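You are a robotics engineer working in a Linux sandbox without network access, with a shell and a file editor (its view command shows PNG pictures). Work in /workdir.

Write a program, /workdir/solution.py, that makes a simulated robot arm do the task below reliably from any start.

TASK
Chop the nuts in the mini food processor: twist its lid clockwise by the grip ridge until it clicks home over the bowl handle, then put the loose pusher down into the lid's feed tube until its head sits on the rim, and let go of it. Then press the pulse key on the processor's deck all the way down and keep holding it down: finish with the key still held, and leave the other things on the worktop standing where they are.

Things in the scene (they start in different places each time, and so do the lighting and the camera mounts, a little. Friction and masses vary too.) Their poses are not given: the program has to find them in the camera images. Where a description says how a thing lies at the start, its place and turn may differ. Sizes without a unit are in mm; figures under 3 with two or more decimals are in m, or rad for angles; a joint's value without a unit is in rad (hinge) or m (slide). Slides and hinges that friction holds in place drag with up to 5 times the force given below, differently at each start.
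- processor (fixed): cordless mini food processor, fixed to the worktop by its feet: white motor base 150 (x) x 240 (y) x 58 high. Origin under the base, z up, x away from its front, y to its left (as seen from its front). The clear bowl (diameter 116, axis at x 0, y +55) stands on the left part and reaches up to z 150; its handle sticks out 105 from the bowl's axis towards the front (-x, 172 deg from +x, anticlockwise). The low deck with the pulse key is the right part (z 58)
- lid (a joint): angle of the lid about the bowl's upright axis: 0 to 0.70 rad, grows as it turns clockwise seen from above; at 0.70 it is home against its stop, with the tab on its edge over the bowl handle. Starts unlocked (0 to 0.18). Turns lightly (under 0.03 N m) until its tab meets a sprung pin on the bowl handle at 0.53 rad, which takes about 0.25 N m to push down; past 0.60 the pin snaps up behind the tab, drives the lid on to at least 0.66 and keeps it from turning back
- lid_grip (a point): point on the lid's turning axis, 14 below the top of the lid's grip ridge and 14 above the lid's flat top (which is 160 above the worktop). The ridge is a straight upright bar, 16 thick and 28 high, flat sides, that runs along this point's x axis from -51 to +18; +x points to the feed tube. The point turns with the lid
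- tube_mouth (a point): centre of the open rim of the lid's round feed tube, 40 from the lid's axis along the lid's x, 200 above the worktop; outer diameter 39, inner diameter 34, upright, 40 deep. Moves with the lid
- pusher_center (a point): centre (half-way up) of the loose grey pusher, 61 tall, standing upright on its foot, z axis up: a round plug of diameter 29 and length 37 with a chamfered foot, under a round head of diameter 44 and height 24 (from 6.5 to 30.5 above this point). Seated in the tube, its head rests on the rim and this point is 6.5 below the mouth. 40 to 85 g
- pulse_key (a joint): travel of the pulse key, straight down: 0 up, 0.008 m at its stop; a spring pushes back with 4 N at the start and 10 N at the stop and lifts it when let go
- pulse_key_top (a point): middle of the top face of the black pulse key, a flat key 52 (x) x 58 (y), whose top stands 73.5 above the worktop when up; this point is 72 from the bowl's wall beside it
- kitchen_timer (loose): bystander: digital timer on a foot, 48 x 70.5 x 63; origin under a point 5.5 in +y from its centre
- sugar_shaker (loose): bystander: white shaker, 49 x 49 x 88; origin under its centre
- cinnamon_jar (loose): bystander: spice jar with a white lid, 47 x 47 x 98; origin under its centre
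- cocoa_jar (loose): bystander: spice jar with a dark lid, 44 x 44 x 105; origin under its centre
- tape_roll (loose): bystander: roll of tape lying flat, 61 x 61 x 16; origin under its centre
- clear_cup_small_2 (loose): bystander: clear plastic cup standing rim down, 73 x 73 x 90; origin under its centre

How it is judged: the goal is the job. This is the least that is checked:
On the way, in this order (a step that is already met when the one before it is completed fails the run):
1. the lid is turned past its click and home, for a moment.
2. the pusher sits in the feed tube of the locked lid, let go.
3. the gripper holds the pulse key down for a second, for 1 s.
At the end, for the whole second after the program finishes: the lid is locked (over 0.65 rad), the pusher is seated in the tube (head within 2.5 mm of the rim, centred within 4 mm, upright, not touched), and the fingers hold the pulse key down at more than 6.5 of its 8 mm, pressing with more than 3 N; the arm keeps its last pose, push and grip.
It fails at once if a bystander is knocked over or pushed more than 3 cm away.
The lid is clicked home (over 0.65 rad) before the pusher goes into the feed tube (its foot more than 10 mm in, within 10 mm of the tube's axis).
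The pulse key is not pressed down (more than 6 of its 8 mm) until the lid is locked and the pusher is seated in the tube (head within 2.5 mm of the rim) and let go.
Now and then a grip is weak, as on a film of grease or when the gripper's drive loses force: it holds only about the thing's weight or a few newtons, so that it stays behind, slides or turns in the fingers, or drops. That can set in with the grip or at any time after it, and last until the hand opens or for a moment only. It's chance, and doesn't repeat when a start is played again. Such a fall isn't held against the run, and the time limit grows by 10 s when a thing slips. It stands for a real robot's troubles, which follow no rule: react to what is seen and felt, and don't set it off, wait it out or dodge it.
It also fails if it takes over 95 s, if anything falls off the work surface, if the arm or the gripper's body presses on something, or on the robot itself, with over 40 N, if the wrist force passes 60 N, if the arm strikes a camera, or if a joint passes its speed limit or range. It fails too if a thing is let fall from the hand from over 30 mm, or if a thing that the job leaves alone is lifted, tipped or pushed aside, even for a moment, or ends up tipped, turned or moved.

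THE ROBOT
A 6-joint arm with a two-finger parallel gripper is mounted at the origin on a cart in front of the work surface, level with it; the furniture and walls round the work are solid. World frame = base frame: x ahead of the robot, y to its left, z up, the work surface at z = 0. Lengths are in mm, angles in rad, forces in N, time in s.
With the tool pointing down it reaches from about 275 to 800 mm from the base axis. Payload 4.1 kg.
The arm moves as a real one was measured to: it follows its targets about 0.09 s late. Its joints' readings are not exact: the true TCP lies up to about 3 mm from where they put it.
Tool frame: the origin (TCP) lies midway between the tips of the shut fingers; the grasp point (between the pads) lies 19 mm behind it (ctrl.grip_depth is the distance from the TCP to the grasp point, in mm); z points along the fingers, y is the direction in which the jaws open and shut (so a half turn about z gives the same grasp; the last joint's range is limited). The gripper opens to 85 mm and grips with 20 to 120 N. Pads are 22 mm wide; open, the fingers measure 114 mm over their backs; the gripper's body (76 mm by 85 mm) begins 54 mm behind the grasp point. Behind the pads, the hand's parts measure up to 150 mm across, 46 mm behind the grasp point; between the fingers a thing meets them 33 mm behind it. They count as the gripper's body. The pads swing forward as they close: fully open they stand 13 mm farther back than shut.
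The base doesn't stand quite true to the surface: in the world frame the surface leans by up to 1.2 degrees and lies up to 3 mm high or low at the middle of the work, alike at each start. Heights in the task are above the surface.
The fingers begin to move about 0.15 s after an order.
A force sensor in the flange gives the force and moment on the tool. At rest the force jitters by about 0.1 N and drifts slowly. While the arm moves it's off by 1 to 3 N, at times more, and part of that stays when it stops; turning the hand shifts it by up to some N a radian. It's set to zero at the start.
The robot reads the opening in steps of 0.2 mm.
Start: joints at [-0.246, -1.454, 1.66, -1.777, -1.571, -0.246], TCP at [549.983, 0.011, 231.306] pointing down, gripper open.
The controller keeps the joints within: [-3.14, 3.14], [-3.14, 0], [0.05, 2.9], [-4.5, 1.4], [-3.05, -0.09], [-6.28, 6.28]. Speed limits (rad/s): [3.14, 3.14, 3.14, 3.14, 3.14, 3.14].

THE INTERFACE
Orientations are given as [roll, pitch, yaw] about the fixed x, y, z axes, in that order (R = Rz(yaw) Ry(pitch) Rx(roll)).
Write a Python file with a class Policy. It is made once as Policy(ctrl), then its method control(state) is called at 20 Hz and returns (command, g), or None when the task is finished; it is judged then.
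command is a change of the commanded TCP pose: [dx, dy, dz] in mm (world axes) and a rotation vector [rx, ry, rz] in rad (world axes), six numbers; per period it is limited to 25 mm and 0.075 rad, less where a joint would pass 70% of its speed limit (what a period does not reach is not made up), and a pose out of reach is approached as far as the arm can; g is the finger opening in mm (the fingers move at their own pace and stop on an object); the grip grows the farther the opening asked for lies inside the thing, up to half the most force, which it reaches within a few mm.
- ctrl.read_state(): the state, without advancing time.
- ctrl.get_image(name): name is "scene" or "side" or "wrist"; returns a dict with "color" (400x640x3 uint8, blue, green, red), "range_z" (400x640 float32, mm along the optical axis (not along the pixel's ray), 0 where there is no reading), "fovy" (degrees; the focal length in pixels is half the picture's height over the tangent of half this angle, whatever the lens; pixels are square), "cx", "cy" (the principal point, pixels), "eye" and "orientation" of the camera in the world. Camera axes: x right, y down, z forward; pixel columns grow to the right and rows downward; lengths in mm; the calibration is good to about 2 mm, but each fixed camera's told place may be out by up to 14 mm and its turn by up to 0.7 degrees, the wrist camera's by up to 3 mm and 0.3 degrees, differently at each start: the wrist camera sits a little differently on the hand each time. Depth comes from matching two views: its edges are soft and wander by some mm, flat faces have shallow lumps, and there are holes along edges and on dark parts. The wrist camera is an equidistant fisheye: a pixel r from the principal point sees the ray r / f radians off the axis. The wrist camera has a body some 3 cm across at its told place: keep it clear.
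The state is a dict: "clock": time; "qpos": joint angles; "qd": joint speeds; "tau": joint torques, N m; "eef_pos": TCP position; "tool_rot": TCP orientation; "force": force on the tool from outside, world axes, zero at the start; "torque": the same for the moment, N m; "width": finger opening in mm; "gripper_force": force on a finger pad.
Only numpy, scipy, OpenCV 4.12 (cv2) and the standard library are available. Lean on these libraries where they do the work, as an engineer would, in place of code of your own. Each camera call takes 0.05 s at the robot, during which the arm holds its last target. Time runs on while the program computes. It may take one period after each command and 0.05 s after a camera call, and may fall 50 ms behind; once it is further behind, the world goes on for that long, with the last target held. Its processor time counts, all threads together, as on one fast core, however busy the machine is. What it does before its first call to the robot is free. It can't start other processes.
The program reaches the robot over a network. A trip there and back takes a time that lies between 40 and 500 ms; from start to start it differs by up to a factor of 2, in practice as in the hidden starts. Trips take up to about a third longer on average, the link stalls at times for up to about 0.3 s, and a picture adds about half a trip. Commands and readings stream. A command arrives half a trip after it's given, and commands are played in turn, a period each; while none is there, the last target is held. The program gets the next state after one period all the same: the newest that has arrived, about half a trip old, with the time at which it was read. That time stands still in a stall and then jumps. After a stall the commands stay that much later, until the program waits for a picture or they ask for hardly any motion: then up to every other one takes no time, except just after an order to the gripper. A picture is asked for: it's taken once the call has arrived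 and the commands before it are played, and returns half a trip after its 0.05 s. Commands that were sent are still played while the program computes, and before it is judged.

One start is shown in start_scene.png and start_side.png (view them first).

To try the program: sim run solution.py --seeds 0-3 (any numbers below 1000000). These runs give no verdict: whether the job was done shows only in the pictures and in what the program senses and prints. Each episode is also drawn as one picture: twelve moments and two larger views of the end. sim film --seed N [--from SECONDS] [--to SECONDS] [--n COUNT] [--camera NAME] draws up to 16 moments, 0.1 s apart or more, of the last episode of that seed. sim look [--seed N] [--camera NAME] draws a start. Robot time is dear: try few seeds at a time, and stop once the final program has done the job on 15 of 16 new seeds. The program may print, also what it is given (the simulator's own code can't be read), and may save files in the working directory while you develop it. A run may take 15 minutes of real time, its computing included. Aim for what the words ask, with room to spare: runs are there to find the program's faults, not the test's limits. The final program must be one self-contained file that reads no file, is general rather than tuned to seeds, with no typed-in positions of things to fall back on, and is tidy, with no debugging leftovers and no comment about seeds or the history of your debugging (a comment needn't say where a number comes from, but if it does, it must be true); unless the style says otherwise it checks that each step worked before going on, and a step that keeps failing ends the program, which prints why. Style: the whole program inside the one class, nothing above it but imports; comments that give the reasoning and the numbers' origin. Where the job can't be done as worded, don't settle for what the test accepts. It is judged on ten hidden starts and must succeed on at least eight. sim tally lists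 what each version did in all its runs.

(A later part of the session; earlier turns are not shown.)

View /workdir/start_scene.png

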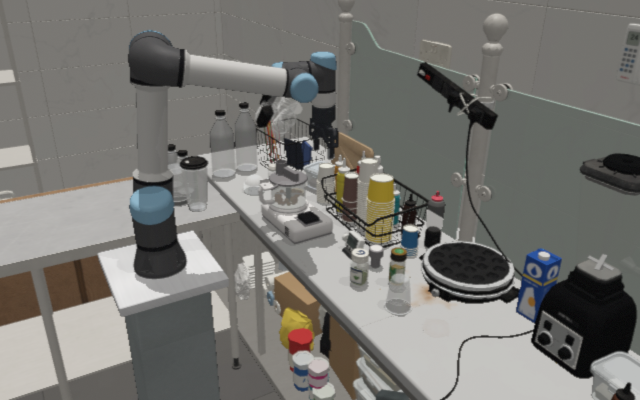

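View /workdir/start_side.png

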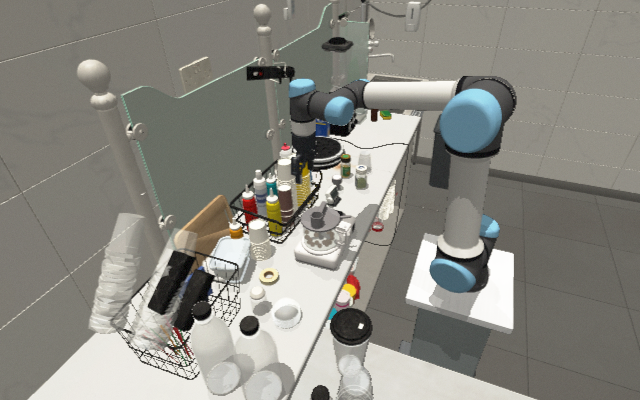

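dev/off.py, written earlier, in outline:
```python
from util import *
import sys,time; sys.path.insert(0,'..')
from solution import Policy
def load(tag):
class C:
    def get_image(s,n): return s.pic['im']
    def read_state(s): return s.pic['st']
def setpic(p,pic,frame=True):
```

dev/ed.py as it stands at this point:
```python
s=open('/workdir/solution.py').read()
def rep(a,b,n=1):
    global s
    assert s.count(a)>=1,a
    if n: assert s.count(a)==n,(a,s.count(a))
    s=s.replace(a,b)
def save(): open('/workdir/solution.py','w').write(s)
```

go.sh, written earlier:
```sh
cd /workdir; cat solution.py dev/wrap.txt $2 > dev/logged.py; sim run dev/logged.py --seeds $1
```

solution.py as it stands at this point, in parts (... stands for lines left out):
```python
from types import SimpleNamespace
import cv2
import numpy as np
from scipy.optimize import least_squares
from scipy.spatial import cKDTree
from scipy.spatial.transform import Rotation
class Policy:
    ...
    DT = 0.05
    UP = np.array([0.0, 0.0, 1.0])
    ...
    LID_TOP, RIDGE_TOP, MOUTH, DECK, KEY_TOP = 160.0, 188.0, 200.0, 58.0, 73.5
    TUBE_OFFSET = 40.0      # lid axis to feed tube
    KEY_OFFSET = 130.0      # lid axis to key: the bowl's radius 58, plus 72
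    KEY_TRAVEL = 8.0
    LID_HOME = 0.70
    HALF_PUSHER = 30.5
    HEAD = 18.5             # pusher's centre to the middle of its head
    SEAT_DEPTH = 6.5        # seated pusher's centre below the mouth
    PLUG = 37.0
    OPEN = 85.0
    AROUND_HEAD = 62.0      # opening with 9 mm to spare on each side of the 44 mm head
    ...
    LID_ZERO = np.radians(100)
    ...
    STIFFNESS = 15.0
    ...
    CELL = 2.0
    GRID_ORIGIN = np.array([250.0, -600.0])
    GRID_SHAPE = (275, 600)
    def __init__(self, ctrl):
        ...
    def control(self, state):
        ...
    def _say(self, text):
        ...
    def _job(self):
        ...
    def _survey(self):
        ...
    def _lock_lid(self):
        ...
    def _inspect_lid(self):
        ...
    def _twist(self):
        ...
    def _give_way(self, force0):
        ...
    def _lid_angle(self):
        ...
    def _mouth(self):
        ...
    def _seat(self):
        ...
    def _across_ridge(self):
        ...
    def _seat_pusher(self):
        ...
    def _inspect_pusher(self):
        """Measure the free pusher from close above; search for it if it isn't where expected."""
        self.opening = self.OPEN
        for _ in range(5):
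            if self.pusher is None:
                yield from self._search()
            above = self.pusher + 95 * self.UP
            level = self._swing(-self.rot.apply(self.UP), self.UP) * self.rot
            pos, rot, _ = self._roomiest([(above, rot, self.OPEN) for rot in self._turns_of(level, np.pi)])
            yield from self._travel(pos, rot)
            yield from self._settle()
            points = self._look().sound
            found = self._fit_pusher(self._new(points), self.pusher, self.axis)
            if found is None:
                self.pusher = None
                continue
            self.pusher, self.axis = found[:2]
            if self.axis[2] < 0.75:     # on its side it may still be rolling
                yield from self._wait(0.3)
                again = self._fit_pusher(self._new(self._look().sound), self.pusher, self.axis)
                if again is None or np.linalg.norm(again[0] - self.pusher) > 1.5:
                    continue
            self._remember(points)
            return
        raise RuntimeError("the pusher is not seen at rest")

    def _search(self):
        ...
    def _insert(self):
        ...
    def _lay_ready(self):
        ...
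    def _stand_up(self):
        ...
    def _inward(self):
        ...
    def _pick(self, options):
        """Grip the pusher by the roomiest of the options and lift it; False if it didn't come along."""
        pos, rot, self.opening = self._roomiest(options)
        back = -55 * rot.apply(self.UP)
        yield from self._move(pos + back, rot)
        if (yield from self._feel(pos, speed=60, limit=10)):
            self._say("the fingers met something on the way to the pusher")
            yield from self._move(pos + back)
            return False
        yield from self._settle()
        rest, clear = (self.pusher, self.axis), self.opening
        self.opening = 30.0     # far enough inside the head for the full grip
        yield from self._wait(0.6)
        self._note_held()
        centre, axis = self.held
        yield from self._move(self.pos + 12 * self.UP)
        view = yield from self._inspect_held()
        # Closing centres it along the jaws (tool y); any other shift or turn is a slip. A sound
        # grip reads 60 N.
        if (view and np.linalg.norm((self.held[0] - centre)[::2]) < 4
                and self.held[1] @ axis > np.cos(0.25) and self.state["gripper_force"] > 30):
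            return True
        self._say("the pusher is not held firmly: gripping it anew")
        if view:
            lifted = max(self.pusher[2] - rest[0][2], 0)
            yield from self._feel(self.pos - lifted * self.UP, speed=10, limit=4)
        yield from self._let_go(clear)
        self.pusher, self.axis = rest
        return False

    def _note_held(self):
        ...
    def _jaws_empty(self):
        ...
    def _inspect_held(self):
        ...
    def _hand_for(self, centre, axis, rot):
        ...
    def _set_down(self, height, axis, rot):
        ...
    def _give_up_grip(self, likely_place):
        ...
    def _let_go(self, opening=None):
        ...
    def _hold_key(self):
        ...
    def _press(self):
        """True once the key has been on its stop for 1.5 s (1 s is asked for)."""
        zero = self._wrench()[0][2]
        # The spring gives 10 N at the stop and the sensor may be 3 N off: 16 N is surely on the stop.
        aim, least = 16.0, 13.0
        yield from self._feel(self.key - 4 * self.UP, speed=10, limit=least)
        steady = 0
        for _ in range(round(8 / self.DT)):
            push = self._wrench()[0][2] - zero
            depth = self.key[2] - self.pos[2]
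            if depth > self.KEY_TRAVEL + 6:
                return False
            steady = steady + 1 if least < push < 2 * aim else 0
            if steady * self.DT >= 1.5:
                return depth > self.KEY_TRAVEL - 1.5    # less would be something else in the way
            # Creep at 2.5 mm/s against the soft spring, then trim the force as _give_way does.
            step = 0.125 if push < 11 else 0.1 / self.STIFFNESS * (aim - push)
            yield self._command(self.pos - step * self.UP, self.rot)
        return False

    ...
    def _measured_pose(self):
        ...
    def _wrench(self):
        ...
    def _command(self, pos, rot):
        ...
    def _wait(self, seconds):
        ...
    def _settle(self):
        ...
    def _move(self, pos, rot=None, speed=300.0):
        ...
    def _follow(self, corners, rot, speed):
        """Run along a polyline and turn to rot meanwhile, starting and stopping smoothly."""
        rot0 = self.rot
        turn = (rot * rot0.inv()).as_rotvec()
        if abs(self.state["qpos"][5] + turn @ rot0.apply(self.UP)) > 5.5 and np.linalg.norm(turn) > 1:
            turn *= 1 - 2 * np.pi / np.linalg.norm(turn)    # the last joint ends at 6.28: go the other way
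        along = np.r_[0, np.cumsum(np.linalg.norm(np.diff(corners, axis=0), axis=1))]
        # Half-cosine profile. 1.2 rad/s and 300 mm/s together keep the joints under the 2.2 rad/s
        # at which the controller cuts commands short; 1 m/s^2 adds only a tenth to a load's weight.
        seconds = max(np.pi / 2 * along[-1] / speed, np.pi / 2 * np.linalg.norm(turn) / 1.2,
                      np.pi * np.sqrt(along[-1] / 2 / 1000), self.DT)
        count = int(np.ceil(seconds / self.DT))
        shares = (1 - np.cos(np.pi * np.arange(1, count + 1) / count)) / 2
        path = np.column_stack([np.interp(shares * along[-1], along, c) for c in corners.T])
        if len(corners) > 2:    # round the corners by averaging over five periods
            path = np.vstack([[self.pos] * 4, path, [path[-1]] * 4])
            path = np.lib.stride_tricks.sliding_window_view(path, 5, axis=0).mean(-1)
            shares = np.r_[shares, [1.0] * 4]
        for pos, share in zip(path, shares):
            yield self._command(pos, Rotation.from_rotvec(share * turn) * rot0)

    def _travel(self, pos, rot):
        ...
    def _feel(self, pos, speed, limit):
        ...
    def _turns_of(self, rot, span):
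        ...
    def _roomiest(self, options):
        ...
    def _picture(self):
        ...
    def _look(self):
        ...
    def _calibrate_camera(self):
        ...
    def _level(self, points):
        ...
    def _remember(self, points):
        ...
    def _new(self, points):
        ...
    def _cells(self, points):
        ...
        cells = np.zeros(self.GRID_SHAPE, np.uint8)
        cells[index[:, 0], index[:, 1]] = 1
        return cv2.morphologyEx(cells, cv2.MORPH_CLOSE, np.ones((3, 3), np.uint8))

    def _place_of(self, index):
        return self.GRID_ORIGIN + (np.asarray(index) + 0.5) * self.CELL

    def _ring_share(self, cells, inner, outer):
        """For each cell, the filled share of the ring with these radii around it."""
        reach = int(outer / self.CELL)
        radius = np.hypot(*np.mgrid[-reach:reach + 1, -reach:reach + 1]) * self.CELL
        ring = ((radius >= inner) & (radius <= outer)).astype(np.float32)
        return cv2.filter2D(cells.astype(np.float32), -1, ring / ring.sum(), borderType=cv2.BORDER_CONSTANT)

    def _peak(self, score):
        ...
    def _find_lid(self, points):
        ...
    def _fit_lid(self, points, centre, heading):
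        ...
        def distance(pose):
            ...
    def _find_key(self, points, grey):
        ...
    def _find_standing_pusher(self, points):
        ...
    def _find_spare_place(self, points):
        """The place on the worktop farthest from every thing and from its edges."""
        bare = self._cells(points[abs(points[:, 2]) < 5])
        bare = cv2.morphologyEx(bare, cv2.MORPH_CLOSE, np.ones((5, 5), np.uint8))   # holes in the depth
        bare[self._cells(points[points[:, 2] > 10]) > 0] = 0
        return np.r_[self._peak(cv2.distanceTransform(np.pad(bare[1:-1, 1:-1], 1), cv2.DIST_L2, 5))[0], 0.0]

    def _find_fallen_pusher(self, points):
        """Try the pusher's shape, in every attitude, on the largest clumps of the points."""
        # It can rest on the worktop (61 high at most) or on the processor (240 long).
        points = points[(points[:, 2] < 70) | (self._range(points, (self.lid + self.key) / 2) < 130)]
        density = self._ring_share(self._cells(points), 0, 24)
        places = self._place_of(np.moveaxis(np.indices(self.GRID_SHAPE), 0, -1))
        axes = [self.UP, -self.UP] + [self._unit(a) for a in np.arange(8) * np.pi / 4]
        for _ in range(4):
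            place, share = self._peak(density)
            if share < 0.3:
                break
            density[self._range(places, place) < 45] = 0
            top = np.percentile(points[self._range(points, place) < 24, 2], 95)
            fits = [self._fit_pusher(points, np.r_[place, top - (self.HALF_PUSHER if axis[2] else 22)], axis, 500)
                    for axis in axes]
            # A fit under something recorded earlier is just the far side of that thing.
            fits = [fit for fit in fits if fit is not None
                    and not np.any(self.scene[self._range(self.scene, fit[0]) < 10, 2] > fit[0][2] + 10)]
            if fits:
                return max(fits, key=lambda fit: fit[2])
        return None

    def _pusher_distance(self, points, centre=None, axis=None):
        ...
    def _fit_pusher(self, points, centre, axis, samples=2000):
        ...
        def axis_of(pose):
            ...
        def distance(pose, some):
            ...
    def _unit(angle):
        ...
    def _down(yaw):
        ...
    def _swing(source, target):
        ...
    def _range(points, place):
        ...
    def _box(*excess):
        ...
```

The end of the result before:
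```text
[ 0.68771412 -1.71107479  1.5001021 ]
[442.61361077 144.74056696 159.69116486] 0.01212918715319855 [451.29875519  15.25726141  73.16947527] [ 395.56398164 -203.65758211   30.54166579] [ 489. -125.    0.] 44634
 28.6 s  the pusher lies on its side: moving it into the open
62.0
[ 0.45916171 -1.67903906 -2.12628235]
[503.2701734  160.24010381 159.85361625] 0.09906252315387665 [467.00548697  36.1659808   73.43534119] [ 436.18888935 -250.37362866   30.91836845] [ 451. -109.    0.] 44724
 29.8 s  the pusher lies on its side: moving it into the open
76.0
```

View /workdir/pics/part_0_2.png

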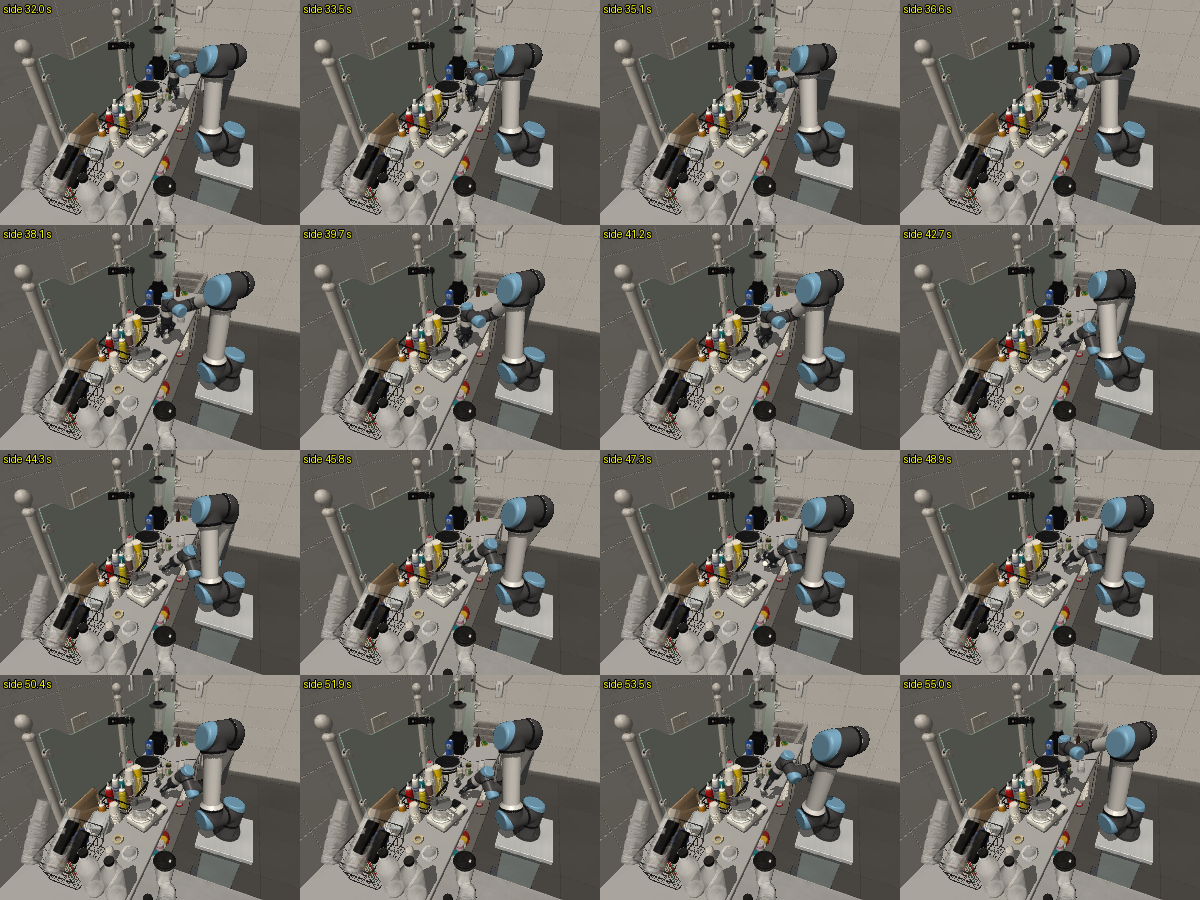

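```bash
cd /workdir/dev; cat > jq.py <<'E'
from off import *
np.set_printoptions(suppress=True,precision=2,linewidth=200)
def fk(q):
    d=[162.5,0,0,133.3,99.7,99.6];a=[0,-425,-392.2,0,0,0];al=[np.pi/2,0,0,np.pi/2,-np.pi/2,0];T=np.diag([-1.,-1,1,1]);o=[]
    for i in range(6):
        c,s=np.cos(q[i]),np.sin(q[i]);ca,sa=np.cos(al[i]),np.sin(al[i])
        T=T@np.array([[c,-s*ca,s*sa,a[i]*c],[s,c*ca,-c*sa,a[i]*s],[0,sa,ca,d[i]],[0,0,0,1]]);o.append(T[:3,3])
    return np.array(o)
for tag in sys.argv[1:]:
    pics,tr=load(tag); q=np.array([t['st']['qpos'] for t in tr]); qd=np.array([t['st']['qd'] for t in tr])
    print(tag,'min',q.min(0),'max',q.max(0),'qd',abs(qd).max(0))
    for j in range(6):
        k=abs(qd[:,j]).argmax()
        if abs(qd[k,j])>1.8: print('  ',j,tr[k]['st']['clock'],tr[k]['where'])
    k=q[:,2].argmax(); o=fk(q[k]); print('  fold',q[k],'wrist1',o[2],o[3],'wrist2',o[4],'r',np.hypot(*o[2][:2]))
E
python3 jq.py 95e40
```

```text
95e40 min [-1.09 -1.79  1.57 -3.69 -1.59 -0.36] max [ 0.05 -1.16  2.67 -1.58 -1.29  2.8 ] qd [0.61 0.75 0.83 2.16 0.49 1.43]
   3 42.25 ['_job', '_seat_pusher', '_stand_up', '_move', '_follow']
  fold [-0.82 -1.2   2.67 -3.69 -1.31 -0.36] wrist1 [ 132.41 -141.28  167.58] [229.67 -50.12 167.58] wrist2 [ 283.95 -108.03  227.91] r 193.6319492169689
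```

```bash
cd /workdir/dev; python3 - <<'E'
import ed
from ed import rep, save
rep('''        # Half-cosine profile. 1.2 rad/s and 300 mm/s together keep the joints under the 2.2 rad/s
        # at which the controller cuts commands short; 1 m/s^2 adds only a tenth to a load's weight.
        seconds = max(np.pi / 2 * along[-1] / speed, np.pi / 2 * np.linalg.norm(turn) / 1.2,
                      np.pi * np.sqrt(along[-1] / 2 / 1000), self.DT)
''','''        tilt = np.linalg.norm(np.cross(turn, rot0.apply(self.UP)))
        # Half-cosine profile. 300 mm/s, 1.2 rad/s about the fingers and 0.8 across them keep the
        # joints under the 2.2 rad/s at which the controller cuts commands short; 1 m/s^2 adds only
        # a tenth to a load's weight.
        seconds = max(np.pi / 2 * max(along[-1] / speed, np.linalg.norm(turn) / 1.2, tilt / 0.8),
                      np.pi * np.sqrt(along[-1] / 2 / 1000), self.DT)
''')
rep('''        return np.r_[self._peak(cv2.distanceTransform(np.pad(bare[1:-1, 1:-1], 1), cv2.DIST_L2, 5))[0], 0.0]
''','''        room = cv2.distanceTransform(np.pad(bare[1:-1, 1:-1], 1), cv2.DIST_L2, 5)
        # Leaning the hand at 490 from the base was measured to fold the elbow to 2.67 of its 2.9 rad.
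        room[self._range(self._grid(), (0, 0)) < 480] = 0
        return np.r_[self._peak(room)[0], 0.0]
''')
rep('''        places = self._place_of(np.moveaxis(np.indices(self.GRID_SHAPE), 0, -1))
''','')
rep("density[self._range(places, place) < 45] = 0","density[self._range(self._grid(), place) < 45] = 0")
rep('''    def _ring_share(''','''    def _grid(self):
        return self._place_of(np.moveaxis(np.indices(self.GRID_SHAPE), 0, -1))

    def _ring_share(''')
save()
E
cd ..; sh dev/go.sh 3-6 dev/drop.txt | grep -v "  lid \|_find_st"
```

```text
seed 3: ran (53.39 s, 1.58 s of it while the program computed)
  peaks (forces smoothed over 0.04 s; joint_speed as a share of its limit): {'wrist_N': 21.7, 'joint_speed': 0.49}
  printed:
    TAG 7b067
      1.5 s     shift [ 0.7 -1.7  1.5] lid [443. 145. 160.] 0.018 key [452.  15.  73.] pusher [ 395. -204.   31.] spare [ 487. -125.    0.]
     14.9 s     fit _inspect_pusher [ 394.  -203.4   30.8] [-0.003 -0.004  1.   ] n=2640 q=0.98 tool [ 0.3  0.9 94.8]
     18.3 s     fit _inspect_held [ 393.7 -204.1   42.1] [-0.006  0.004  1.   ] n=7075 q=0.99 tool [ 0.7 -0.1  0.7]
    DROP in 0.3999999999999986
    DROP at [ 396. -191.   54.]
     21.4 s  the pusher slipped out of the hand
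     22.2 s     fit _inspect_pusher None
     27.6 s     fit _inspect_pusher [ 396.5 -182.7   30.7] [-0.    -0.001  1.   ] n=2582 q=0.97 tool [-1.8  1.8 94.7]
     32.9 s     fit _inspect_held [ 397. -182.   42.] [-0.007  0.006  1.   ] n=7031 q=0.99 tool [-0.9 -0.1  0.8]
     36.0 s     fit _inspect_held [462.6 180.1 254.3] [ 0.001 -0.001  1.   ] n=6917 q=0.99 tool [-0.9 -0.3  0.8]
     43.8 s     fit _inspect_pusher [462.4 181.4 192.6] [-0.009 -0.004  1.   ] n=2604 q=0.98 tool [-0.8  0.3 94.7]
     43.8 s  pusher seated
     52.0 s     key depth 8.6 F [-7.1  1.4 16.3]
     52.0 s  pulse key held down
seed 4: ran (79.51 s, 2.14 s of it while the program computed)
  peaks (forces smoothed over 0.04 s; joint_speed as a share of its limit): {'wrist_N': 31.16, 'joint_speed': 0.48}
  printed:
    TAG d26bf
      1.5 s     shift [ 0.5 -1.7 -2.1] lid [503. 160. 160.] 0.099 key [467.  36.  73.] pusher [ 436. -250.   31.] spare [ 469. -105.    0.]
     15.1 s     fit _inspect_pusher [ 435.9 -250.6   31. ] [-0.01  -0.007  1.   ] n=2564 q=0.98 tool [ 0.3 -0.  94.9]
     18.0 s     fit _inspect_held [ 435.5 -251.5   42.3] [-0.004  0.005  1.   ] n=6756 q=0.99 tool [ 1.  -0.3  0.7]
    DROP in 0.6499999999999986
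    DROP at [ 445. -211.   70.]
     21.4 s  the pusher slipped out of the hand
     22.1 s     fit _inspect_pusher None
     28.0 s     fit _inspect_pusher [ 459.1 -148.3   19.3] [0.277 0.937 0.212] n=2977 q=0.98 tool [-1.5  2.  94.3]
     28.5 s     fit _inspect_pusher [ 458.9 -148.4   19.4] [0.28  0.937 0.209] n=2987 q=0.99 tool [-1.6  2.1 94.3]
     28.5 s  the pusher lies on its side: moving it into the open
     32.6 s     fit _inspect_held [ 459.  -149.2   30.6] [0.264 0.942 0.207] n=6664 q=0.99 tool [-19.    0.2  -7.4]
     35.4 s     fit _inspect_held [ 468.8 -105.1   43.9] [-0.954  0.219  0.202] n=6588 q=0.99 tool [-18.9   0.   -7.3]
     39.1 s     fit _inspect_pusher [ 469.6 -105.    19.2] [-0.958  0.201  0.202] n=3246 q=0.99 tool [-0.6  0.1 94.8]
     39.6 s     fit _inspect_pusher [ 469.5 -105.    19.2] [-0.957  0.204  0.209] n=3247 q=0.99 tool [-0.5  0.1 94.8]
     39.6 s  standing the pusher up
     43.5 s     fit _inspect_held [ 470.6 -102.7   31.5] [-0.954  0.214  0.208] n=5681 q=0.98 tool [-12.3   2.5   5.4]
     49.0 s     fit _inspect_held [ 469.  -104.8   55.3] [0.002 0.003 1.   ] n=5688 q=0.98 tool [-12.4   2.3   5.5]
     53.5 s     fit _inspect_pusher [ 468.8 -102.    30.6] [ 0.006 -0.002  1.   ] n=2581 q=0.97 tool [-0.8 -2.9 94.9]
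     59.2 s     fit _inspect_held [ 470.  -101.3   41.9] [-0.004  0.001  1.   ] n=6637 q=0.99 tool [-1.4 -0.3  0.7]
     62.0 s     fit _inspect_held [534.8 187.2 254.7] [ 0.001 -0.001  1.   ] n=6659 q=0.99 tool [-1.3 -0.2  0.8]
     69.5 s     fit _inspect_pusher [536.  187.8 193.2] [-0.005 -0.008  1.   ] n=2549 q=0.98 tool [-0.9 -0.5 94.6]
     69.5 s  pusher seated
     78.1 s     key depth 8.3 F [-8.6  0.3 16.3]
     78.1 s  pulse key held down
seed 5: ran (55.86 s, 1.62 s of it while the program computed)
  peaks (forces smoothed over 0.04 s; joint_speed as a share of its limit): {'wrist_N': 22.74, 'joint_speed': 0.5}
  printed:
    TAG 7d925
      1.8 s     shift [-0.9 -2.2 -0.9] lid [488. 183. 160.] 0.018 key [470.  53.  73.] pusher [ 481. -219.   31.] spare [491. -95.   0.]
     15.6 s     fit _inspect_pusher [ 479.3 -218.8   30.8] [ 0.003 -0.003  1.   ] n=2559 q=0.98 tool [ 0.4  1.4 95. ]
     18.7 s     fit _inspect_held [ 478.5 -219.6   42.2] [-0.001  0.     1.   ] n=6998 q=0.99 tool [1.1 0.2 0.6]
    DROP in 0.14999999999999858
    DROP at [ 479. -219.   44.]
     22.3 s  the pusher slipped out of the hand
     23.1 s     fit _inspect_pusher None
     29.5 s     fit _inspect_pusher [ 478.3 -221.7   30.8] [0.003 0.006 1.   ] n=2584 q=0.98 tool [-1.8  1.3 94.6]
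     35.1 s     fit _inspect_held [ 479.  -220.5   42.2] [-0.002  0.001  1.   ] n=6867 q=0.99 tool [-1.3  0.2  0.5]
     38.9 s     fit _inspect_held [514.3 213.9 255.1] [0.001 0.    1.   ] n=6846 q=0.99 tool [-1.4  0.3  0.6]
     46.4 s     fit _inspect_pusher [514.8 215.1 193.5] [-0.001 -0.005  1.   ] n=2542 q=0.98 tool [-1.   0.3 94.6]
     46.4 s  pusher seated
     54.4 s     key depth 7.6 F [-8.4  0.6 15.9]
     54.4 s  pulse key held down
seed 6: ran (76.86 s, 2.2 s of it while the program computed)
  peaks (forces smoothed over 0.04 s; joint_speed as a share of its limit): {'wrist_N': 24.11, 'joint_speed': 0.46}
  printed:
    TAG f4b70
      1.8 s     shift [ 1.1 -2.5  2.4] lid [454. 109. 161.] 0.181 key [444. -21.  74.] pusher [ 511. -258.   31.] spare [ 453. -161.    0.]
     15.1 s     fit _inspect_pusher [ 511.1 -258.5   32.2] [-0.009 -0.002  1.   ] n=2755 q=0.98 tool [ 0.7 -0.1 93.7]
     18.1 s     fit _inspect_held [ 510.5 -258.9   43.9] [-0.005 -0.002  1.   ] n=7217 q=0.99 tool [0.7 0.2 0.3]
    DROP in 1.1499999999999986
    DROP at [ 505. -185.  158.]
     21.7 s  the pusher slipped out of the hand
     22.6 s     fit _inspect_pusher None
     28.1 s     fit _inspect_pusher [ 387.9 -129.8   20.1] [-0.596  0.774  0.215] n=3069 q=0.98 tool [-0.4  0.5 94.1]
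     28.6 s     fit _inspect_pusher [ 387.8 -129.8   20.1] [-0.599  0.772  0.211] n=3009 q=0.98 tool [-0.6  0.5 94.1]
     28.6 s  the pusher lies on its side: moving it into the open
     32.3 s     fit _inspect_held [ 387.3 -129.2   32. ] [-0.597  0.773  0.213] n=8211 q=0.99 tool [ -0.1  -0.8 -10.8]
     33.6 s     fit _inspect_held [ 452.9 -160.8   43.9] [-0.924  0.327  0.199] n=8175 q=0.99 tool [  0.   -0.9 -10.7]
     37.1 s     fit _inspect_pusher [ 454.9 -161.9   20.3] [-0.917  0.339  0.209] n=3071 q=0.99 tool [-0.2  2.1 93.7]
     37.6 s     fit _inspect_pusher [ 455.1 -162.    20.2] [-0.918  0.336  0.21 ] n=3042 q=0.99 tool [-0.3  2.3 93.8]
     37.6 s  standing the pusher up
     42.4 s     fit _inspect_held [ 455.1 -162.2   30.3] [-0.919  0.336  0.206] n=6085 q=0.98 tool [-10.7  -0.2   7.1]
     47.9 s     fit _inspect_held [ 453.1 -160.6   55.3] [0.004 0.001 1.   ] n=6077 q=0.98 tool [-10.8  -0.6   7.1]
     52.5 s     fit _inspect_pusher [ 449.1 -159.4   31.9] [ 0.001 -0.003  1.   ] n=2724 q=0.98 tool [-4.3 -0.2 93.6]
     57.5 s     fit _inspect_held [ 449.3 -159.2   43.5] [-0.002 -0.002  1.   ] n=7194 q=0.99 tool [-0.2 -0.1  0.4]
     60.4 s     fit _inspect_held [478.3 141.3 255.6] [-0.003  0.     1.   ] n=7182 q=0.99 tool [-0.3  0.   0.4]
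     67.8 s     fit _inspect_pusher [479.  142.3 194.1] [-0.016  0.001  1.   ] n=2680 q=0.98 tool [-0.9  0.5 94.6]
     67.8 s  pusher seated
     75.5 s     key depth 6.8 F [-8.1  2.5 15.9]
     75.5 s  pulse key held down
seed 3 drawn, picture: /workdir/pics/film_14_3.png
seed 4 drawn, picture: /workdir/pics/film_14_4.png
seed 5 drawn, picture: /workdir/pics/film_14_5.png
seed 6 drawn, picture: /workdir/pics/film_14_6.png
4 run
```

```bash
cd /workdir/dev; python3 - <<'E'
import ed
from ed import rep, save
rep("                return depth > self.KEY_TRAVEL - 1.5    # less would be something else in the way","""                # The camera's heights are good to about 2 mm; stopping higher means something is in the way.
                return depth > self.KEY_TRAVEL - 3""")
rep('''            level = self._swing(-self.rot.apply(self.UP), self.UP) * self.rot
            pos, rot, _ = self._roomiest([(above, rot, self.OPEN) for rot in self._turns_of(level, np.pi)])
''','''            # Look from the turn in which it will be gripped, if that is known already.
            facing = self._across_ridge() if self.axis[2] > 0.75 else self._down(self.rot.as_euler("xyz")[2])
            pos, rot, _ = self._roomiest([(above, rot, self.OPEN) for rot in self._turns_of(facing, np.pi)])
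''')
rep('''        yield from self._move(pos + back, rot)
        if (yield from self._feel(pos, speed=60''','''        if (rot * self.rot.inv()).magnitude() > 0.1:    # turn first, high over the neighbours
            yield from self._move([*(pos + back)[:2], self.pos[2]], rot)
        yield from self._move(pos + back, rot)
        if (yield from self._feel(pos, speed=60''')
save()
E
cd ..; sh dev/go.sh 10-17 | grep -v "_find_st\|drawn"
```

```text
seed 10: ran (40.62 s, 1.0 s of it while the program computed)
  peaks (forces smoothed over 0.04 s; joint_speed as a share of its limit): {'wrist_N': 21.46, 'joint_speed': 0.46}
  printed:
    TAG 6421d
      1.6 s     shift [ 3.   0.4 -1.3] lid [487.  58. 160.] 0.089 key [458. -67.  73.] pusher [ 538. -260.   31.] spare [ 441. -211.    0.]
      4.4 s     lid [488.5  56.9 159.3] 0.087 mouth [494.7  96.4 199.3]
     12.6 s     lid [488.4  56.8 159.3] 0.692 mouth [515.9  85.8 199.3]
     12.6 s  lid locked at 0.69 rad
     15.4 s     fit _inspect_pusher [ 535.7 -261.6   31.3] [-0.009  0.002  1.   ] n=2598 q=0.98 tool [ 2.6  1.  94.3]
     19.8 s     fit _inspect_held [ 536.5 -261.8   42.6] [-0.003  0.005  1.   ] n=6828 q=0.99 tool [-0.8 -0.   0.7]
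     23.2 s     fit _inspect_held [515.8  85.8 254.8] [-0.001  0.002  1.   ] n=6707 q=0.99 tool [-0.7  0.1  0.7]
     23.2 s     lid [488.5  56.9 159.3] 0.697 mouth [516.2  85.8 199.3]
     31.1 s     fit _inspect_pusher [516.   86.4 193. ] [-0.006  0.009  1.   ] n=2582 q=0.98 tool [-0.3  0.6 94.8]
     31.1 s  pusher seated
     39.2 s     key depth 8.4 F [-7.4  2.7 16.3]
     39.2 s  pulse key held down
seed 11: ran (39.84 s, 1.05 s of it while the program computed)
  peaks (forces smoothed over 0.04 s; joint_speed as a share of its limit): {'wrist_N': 32.16, 'joint_speed': 0.47}
  printed:
    TAG 5db37
      1.6 s     shift [ 3.5 -2.2 -0.3] lid [475. 118. 160.] 0.065 key [475. -13.  73.] pusher [ 545. -288.   31.] spare [ 441. -285.    0.]
      4.4 s     lid [476.3 118.  160.4] 0.054 mouth [472.  157.8 200.4]
     12.0 s     lid [476.3 118.2 160.3] 0.692 mouth [496.5 152.8 200.3]
     12.0 s  lid locked at 0.69 rad
     15.3 s     fit _inspect_pusher [ 543.7 -286.2   30.2] [-0.    -0.011  1.   ] n=2570 q=0.98 tool [-0.9  2.  95.4]
     18.9 s     fit _inspect_held [ 543.1 -287.3   41.7] [ 0.001 -0.004  1.   ] n=6891 q=0.99 tool [1.3 0.3 0.5]
     22.9 s     fit _inspect_held [496.8 152.8 255.9] [-0.002 -0.     1.   ] n=6912 q=0.99 tool [1.1 0.1 0.5]
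     22.9 s     lid [476.5 118.4 160.4] 0.691 mouth [496.7 153.  200.4]
     30.4 s     fit _inspect_pusher [496.6 154.1 194.4] [ 0.001 -0.011  1.   ] n=2558 q=0.98 tool [-0.9  0.7 94.5]
     30.4 s  pusher seated
     38.4 s     key depth 7.4 F [-7.6  2.6 16. ]
     38.4 s  pulse key held down
seed 12: ran (40.16 s, 0.89 s of it while the program computed)
  peaks (forces smoothed over 0.04 s; joint_speed as a share of its limit): {'wrist_N': 28.44, 'joint_speed': 0.47}
  printed:
    TAG b8070
      1.5 s     shift [ 0.2 -1.4  1.5] lid [490. 117. 161.] 0.122 key [487. -10.  74.] pusher [ 455. -384.   31.] spare [ 463. -169.    0.]
      4.3 s     lid [492.1 119.  160.3] 0.117 mouth [491.3 159.  200.3]
     11.7 s     lid [492.1 118.6 160.2] 0.688 mouth [513.  152.6 200.2]
     11.7 s  lid locked at 0.69 rad
     15.2 s     fit _inspect_pusher [ 452.8 -384.2   33.1] [-0.004 -0.001  1.   ] n=2744 q=0.97 tool [ 1.   1.9 93. ]
     19.2 s     fit _inspect_held [ 453.1 -384.7   44.9] [-0.003  0.003  1.   ] n=7195 q=0.99 tool [ 0.6 -0.1  0.2]
     23.4 s     fit _inspect_held [512.8 152.6 255.7] [-0.004  0.003  1.   ] n=7193 q=0.99 tool [0.6 0.  0.3]
     23.4 s     lid [492.2 118.9 160.2] 0.685 mouth [513.1 153.  200.2]
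     30.9 s     fit _inspect_pusher [512.9 153.8 194. ] [-0.006 -0.002  1.   ] n=2661 q=0.98 tool [-0.6  0.6 94.7]
     30.9 s  pusher seated
     38.8 s     key depth 7.1 F [-7.4  1.2 15.9]
     38.8 s  pulse key held down
seed 13: ran (40.6 s, 1.01 s of it while the program computed)
  peaks (forces smoothed over 0.04 s; joint_speed as a share of its limit): {'wrist_N': 28.34, 'joint_speed': 0.48}
  printed:
    TAG cf856
      1.5 s     shift [ 1.1 -3.   1.8] lid [471. 140. 160.] 0.139 key [476.  10.  73.] pusher [ 529. -353.   31.] spare [ 481. -143.    0.]
      4.2 s     lid [471.8 140.1 159.9] 0.134 mouth [468.9 180.  199.9]
     11.8 s     lid [471.8 140.1 159.8] 0.700 mouth [490.7 175.3 199.8]
     11.8 s  lid locked at 0.70 rad
     15.4 s     fit _inspect_pusher [ 525.  -352.8   29.9] [ 0.005 -0.002  1.   ] n=2638 q=0.98 tool [ 1.9  3.7 95.9]
     18.8 s     fit _inspect_held [ 524.8 -353.2   41.3] [-0.002 -0.001  1.   ] n=7095 q=0.99 tool [ 0.4 -0.1  0.6]
     23.4 s     fit _inspect_held [490.6 175.3 255.4] [ 0.005 -0.003  1.   ] n=7059 q=0.99 tool [ 0.4 -0.   0.5]
     23.4 s     lid [471.6 140.3 159.9] 0.702 mouth [490.6 175.5 199.9]
     31.1 s     fit _inspect_pusher [490.1 176.3 193.5] [-0.    -0.009  1.   ] n=2609 q=0.98 tool [-0.4  0.9 94.8]
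     31.1 s  pusher seated
     39.2 s     key depth 7.9 F [-7.9  1.1 16. ]
     39.2 s  pulse key held down
seed 14: ran (38.57 s, 1.19 s of it while the program computed)
  peaks (forces smoothed over 0.04 s; joint_speed as a share of its limit): {'wrist_N': 24.52, 'joint_speed': 0.48}
  printed:
    TAG b176f
      1.5 s     shift [ 2.3 -2.3  0.7] lid [466. 100. 160.] 0.117 key [499. -25.  73.] pusher [ 506. -140.   31.] spare [ 439. -327.    0.]
      3.8 s     lid [467.4  99.9 159.4] 0.103 mouth [454.8 137.8 199.4]
     11.4 s     lid [467.6  99.6 159.4] 0.687 mouth [478.  138.3 199.4]
     11.4 s  lid locked at 0.69 rad
     13.6 s     fit _inspect_pusher [ 505.4 -140.    30.9] [ 0.001 -0.006  1.   ] n=2638 q=0.97 tool [ 0.2  0.4 94.8]
     17.9 s     fit _inspect_held [ 505.1 -140.5   42.1] [-0.001  0.004  1.   ] n=6970 q=0.99 tool [ 0.5 -0.3  0.8]
     21.0 s     fit _inspect_held [477.8 138.3 254.9] [0.002 0.    1.   ] n=6930 q=0.99 tool [ 0.5 -0.1  0.8]
     21.0 s     lid [467.6  99.8 159.5] 0.687 mouth [478.  138.4 199.5]
     28.6 s     fit _inspect_pusher [477.6 139.1 193.1] [-0.004 -0.007  1.   ] n=2630 q=0.98 tool [-0.6  0.6 94.9]
     28.6 s  pusher seated
     37.2 s     key depth 8.2 F [-6.7  0.9 15.9]
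     37.2 s  pulse key held down
seed 15: ran (40.95 s, 1.3 s of it while the program computed)
  peaks (forces smoothed over 0.04 s; joint_speed as a share of its limit): {'wrist_N': 35.74, 'joint_speed': 0.47}
  printed:
    TAG dcc2b
      1.8 s     shift [0.6 1.1 1.8] lid [495. 158. 160.] 0.106 key [455.  34.  74.] pusher [ 529. -207.   31.] spare [ 443. -315.    0.]
      5.1 s     lid [497.  157.8 159.5] 0.088 mouth [506.5 196.6 199.5]
     13.0 s     lid [497.  157.5 159.5] 0.689 mouth [526.8 184.3 199.5]
     13.0 s  lid locked at 0.69 rad
     15.9 s     fit _inspect_pusher [ 529.4 -207.2   31.8] [-0.015 -0.005  1.   ] n=2697 q=0.98 tool [ 0.2 -0.2 93.9]
     19.3 s     fit _inspect_held [ 528.8 -207.8   43.2] [-0.014  0.003  1.   ] n=7131 q=0.99 tool [ 0.9 -0.2  0.6]
     22.9 s     fit _inspect_held [527.1 184.  255. ] [0.    0.003 1.   ] n=7037 q=0.99 tool [ 0.8 -0.6  0.7]
     22.9 s     lid [497.4 157.6 159.5] 0.684 mouth [527.1 184.4 199.5]
     30.6 s     fit _inspect_pusher [526.9 185.8 193.7] [-0.014 -0.009  1.   ] n=2678 q=0.98 tool [-0.8  1.1 94.4]
     30.6 s  pusher seated
     39.5 s     key depth 8.1 F [-6.6  0.9 15.9]
     39.5 s  pulse key held down
seed 16: ran (38.58 s, 1.28 s of it while the program computed)
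  peaks (forces smoothed over 0.04 s; joint_speed as a share of its limit): {'wrist_N': 25.99, 'joint_speed': 0.49}
  printed:
    TAG f16fc
      1.7 s     shift [ 2.7 -1.   1.9] lid [481. 177. 160.] 0.123 key [469.  46.  74.] pusher [ 398. -198.   31.] spare [ 483. -101.    0.]
      4.7 s     lid [482.2 176.9 160.3] 0.106 mouth [483.7 216.9 200.3]
     12.4 s     lid [482.3 176.9 160.3] 0.696 mouth [505.8 209.3 200.3]
     12.4 s  lid locked at 0.70 rad
     15.5 s     fit _inspect_pusher [ 397.3 -195.4   31.1] [-0.005 -0.004  1.   ] n=2653 q=0.98 tool [-1.8  1.6 94.6]
     18.4 s     fit _inspect_held [ 397.  -195.6   40.4] [-0.006 -0.002  1.   ] n=6864 q=0.99 tool [0.4 0.2 2.7]
     21.8 s     fit _inspect_held [505.8 209.2 255.7] [ 0.005 -0.002  1.   ] n=6816 q=0.99 tool [0.5 0.1 2.8]
     21.8 s     lid [482.5 177.1 160.3] 0.698 mouth [506.  209.4 200.3]
     29.3 s     fit _inspect_pusher [506.3 210.2 194.3] [-0.003 -0.01   1.   ] n=2634 q=0.98 tool [-0.8  0.3 94.5]
     29.3 s  pusher seated
     37.2 s     key depth 7.4 F [-7.5  1.6 15.9]
     37.2 s  pulse key held down
seed 17: ran (61.1 s, 1.93 s of it while the program computed)
  peaks (forces smoothed over 0.04 s; joint_speed as a share of its limit): {'wrist_N': 37.78, 'joint_speed': 0.51}
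  printed:
    TAG bb521
      1.7 s     shift [-0.8 -0.9  2.6] lid [449. 181. 160.] 0.048 key [438.  52.  73.] pusher [ 538. -229.   31.] spare [ 471. -107.    0.]
      4.5 s     lid [449.4 182.3 159.7] 0.038 mouth [447.4 222.2 199.7]
     12.4 s     lid [449.4 182.4 159.7] 0.701 mouth [472.4 215.1 199.7]
     12.4 s  lid locked at 0.70 rad
     15.7 s     fit _inspect_pusher [ 536.7 -229.2   30. ] [ 0.001 -0.011  1.   ] n=2613 q=0.97 tool [ 0.8  0.4 95.6]
     20.6 s     fit _inspect_held [ 537.6 -229.6   41.3] [-0.003 -0.007  1.   ] n=7080 q=0.99 tool [-0.9 -0.   0.6]
     24.4 s  the pusher slipped out of the hand
     25.3 s     fit _inspect_pusher None
     32.5 s     fit _inspect_pusher [ 536.2 -227.6   29.9] [-0.003 -0.004  1.   ] n=2622 q=0.98 tool [ 0.5  1.2 95.6]
     38.1 s     fit _inspect_held [ 536.3 -227.8   41.3] [0.003 0.    1.   ] n=7109 q=0.99 tool [0.2 0.1 0.7]
     42.1 s     fit _inspect_held [472.3 215.1 255.2] [ 0.005 -0.     1.   ] n=7119 q=0.99 tool [0.3 0.2 0.7]
     42.1 s     lid [449.4 182.7 159.7] 0.701 mouth [472.3 215.4 199.7]
     50.2 s     fit _inspect_pusher [472.3 216.1 193.7] [-0.005 -0.01   1.   ] n=2623 q=0.98 tool [-0.6  0.4 94.6]
     50.2 s  pusher seated
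     59.7 s     key depth 8.0 F [-7.8  0.7 15.8]
     59.7 s  pulse key held down
8 run
```

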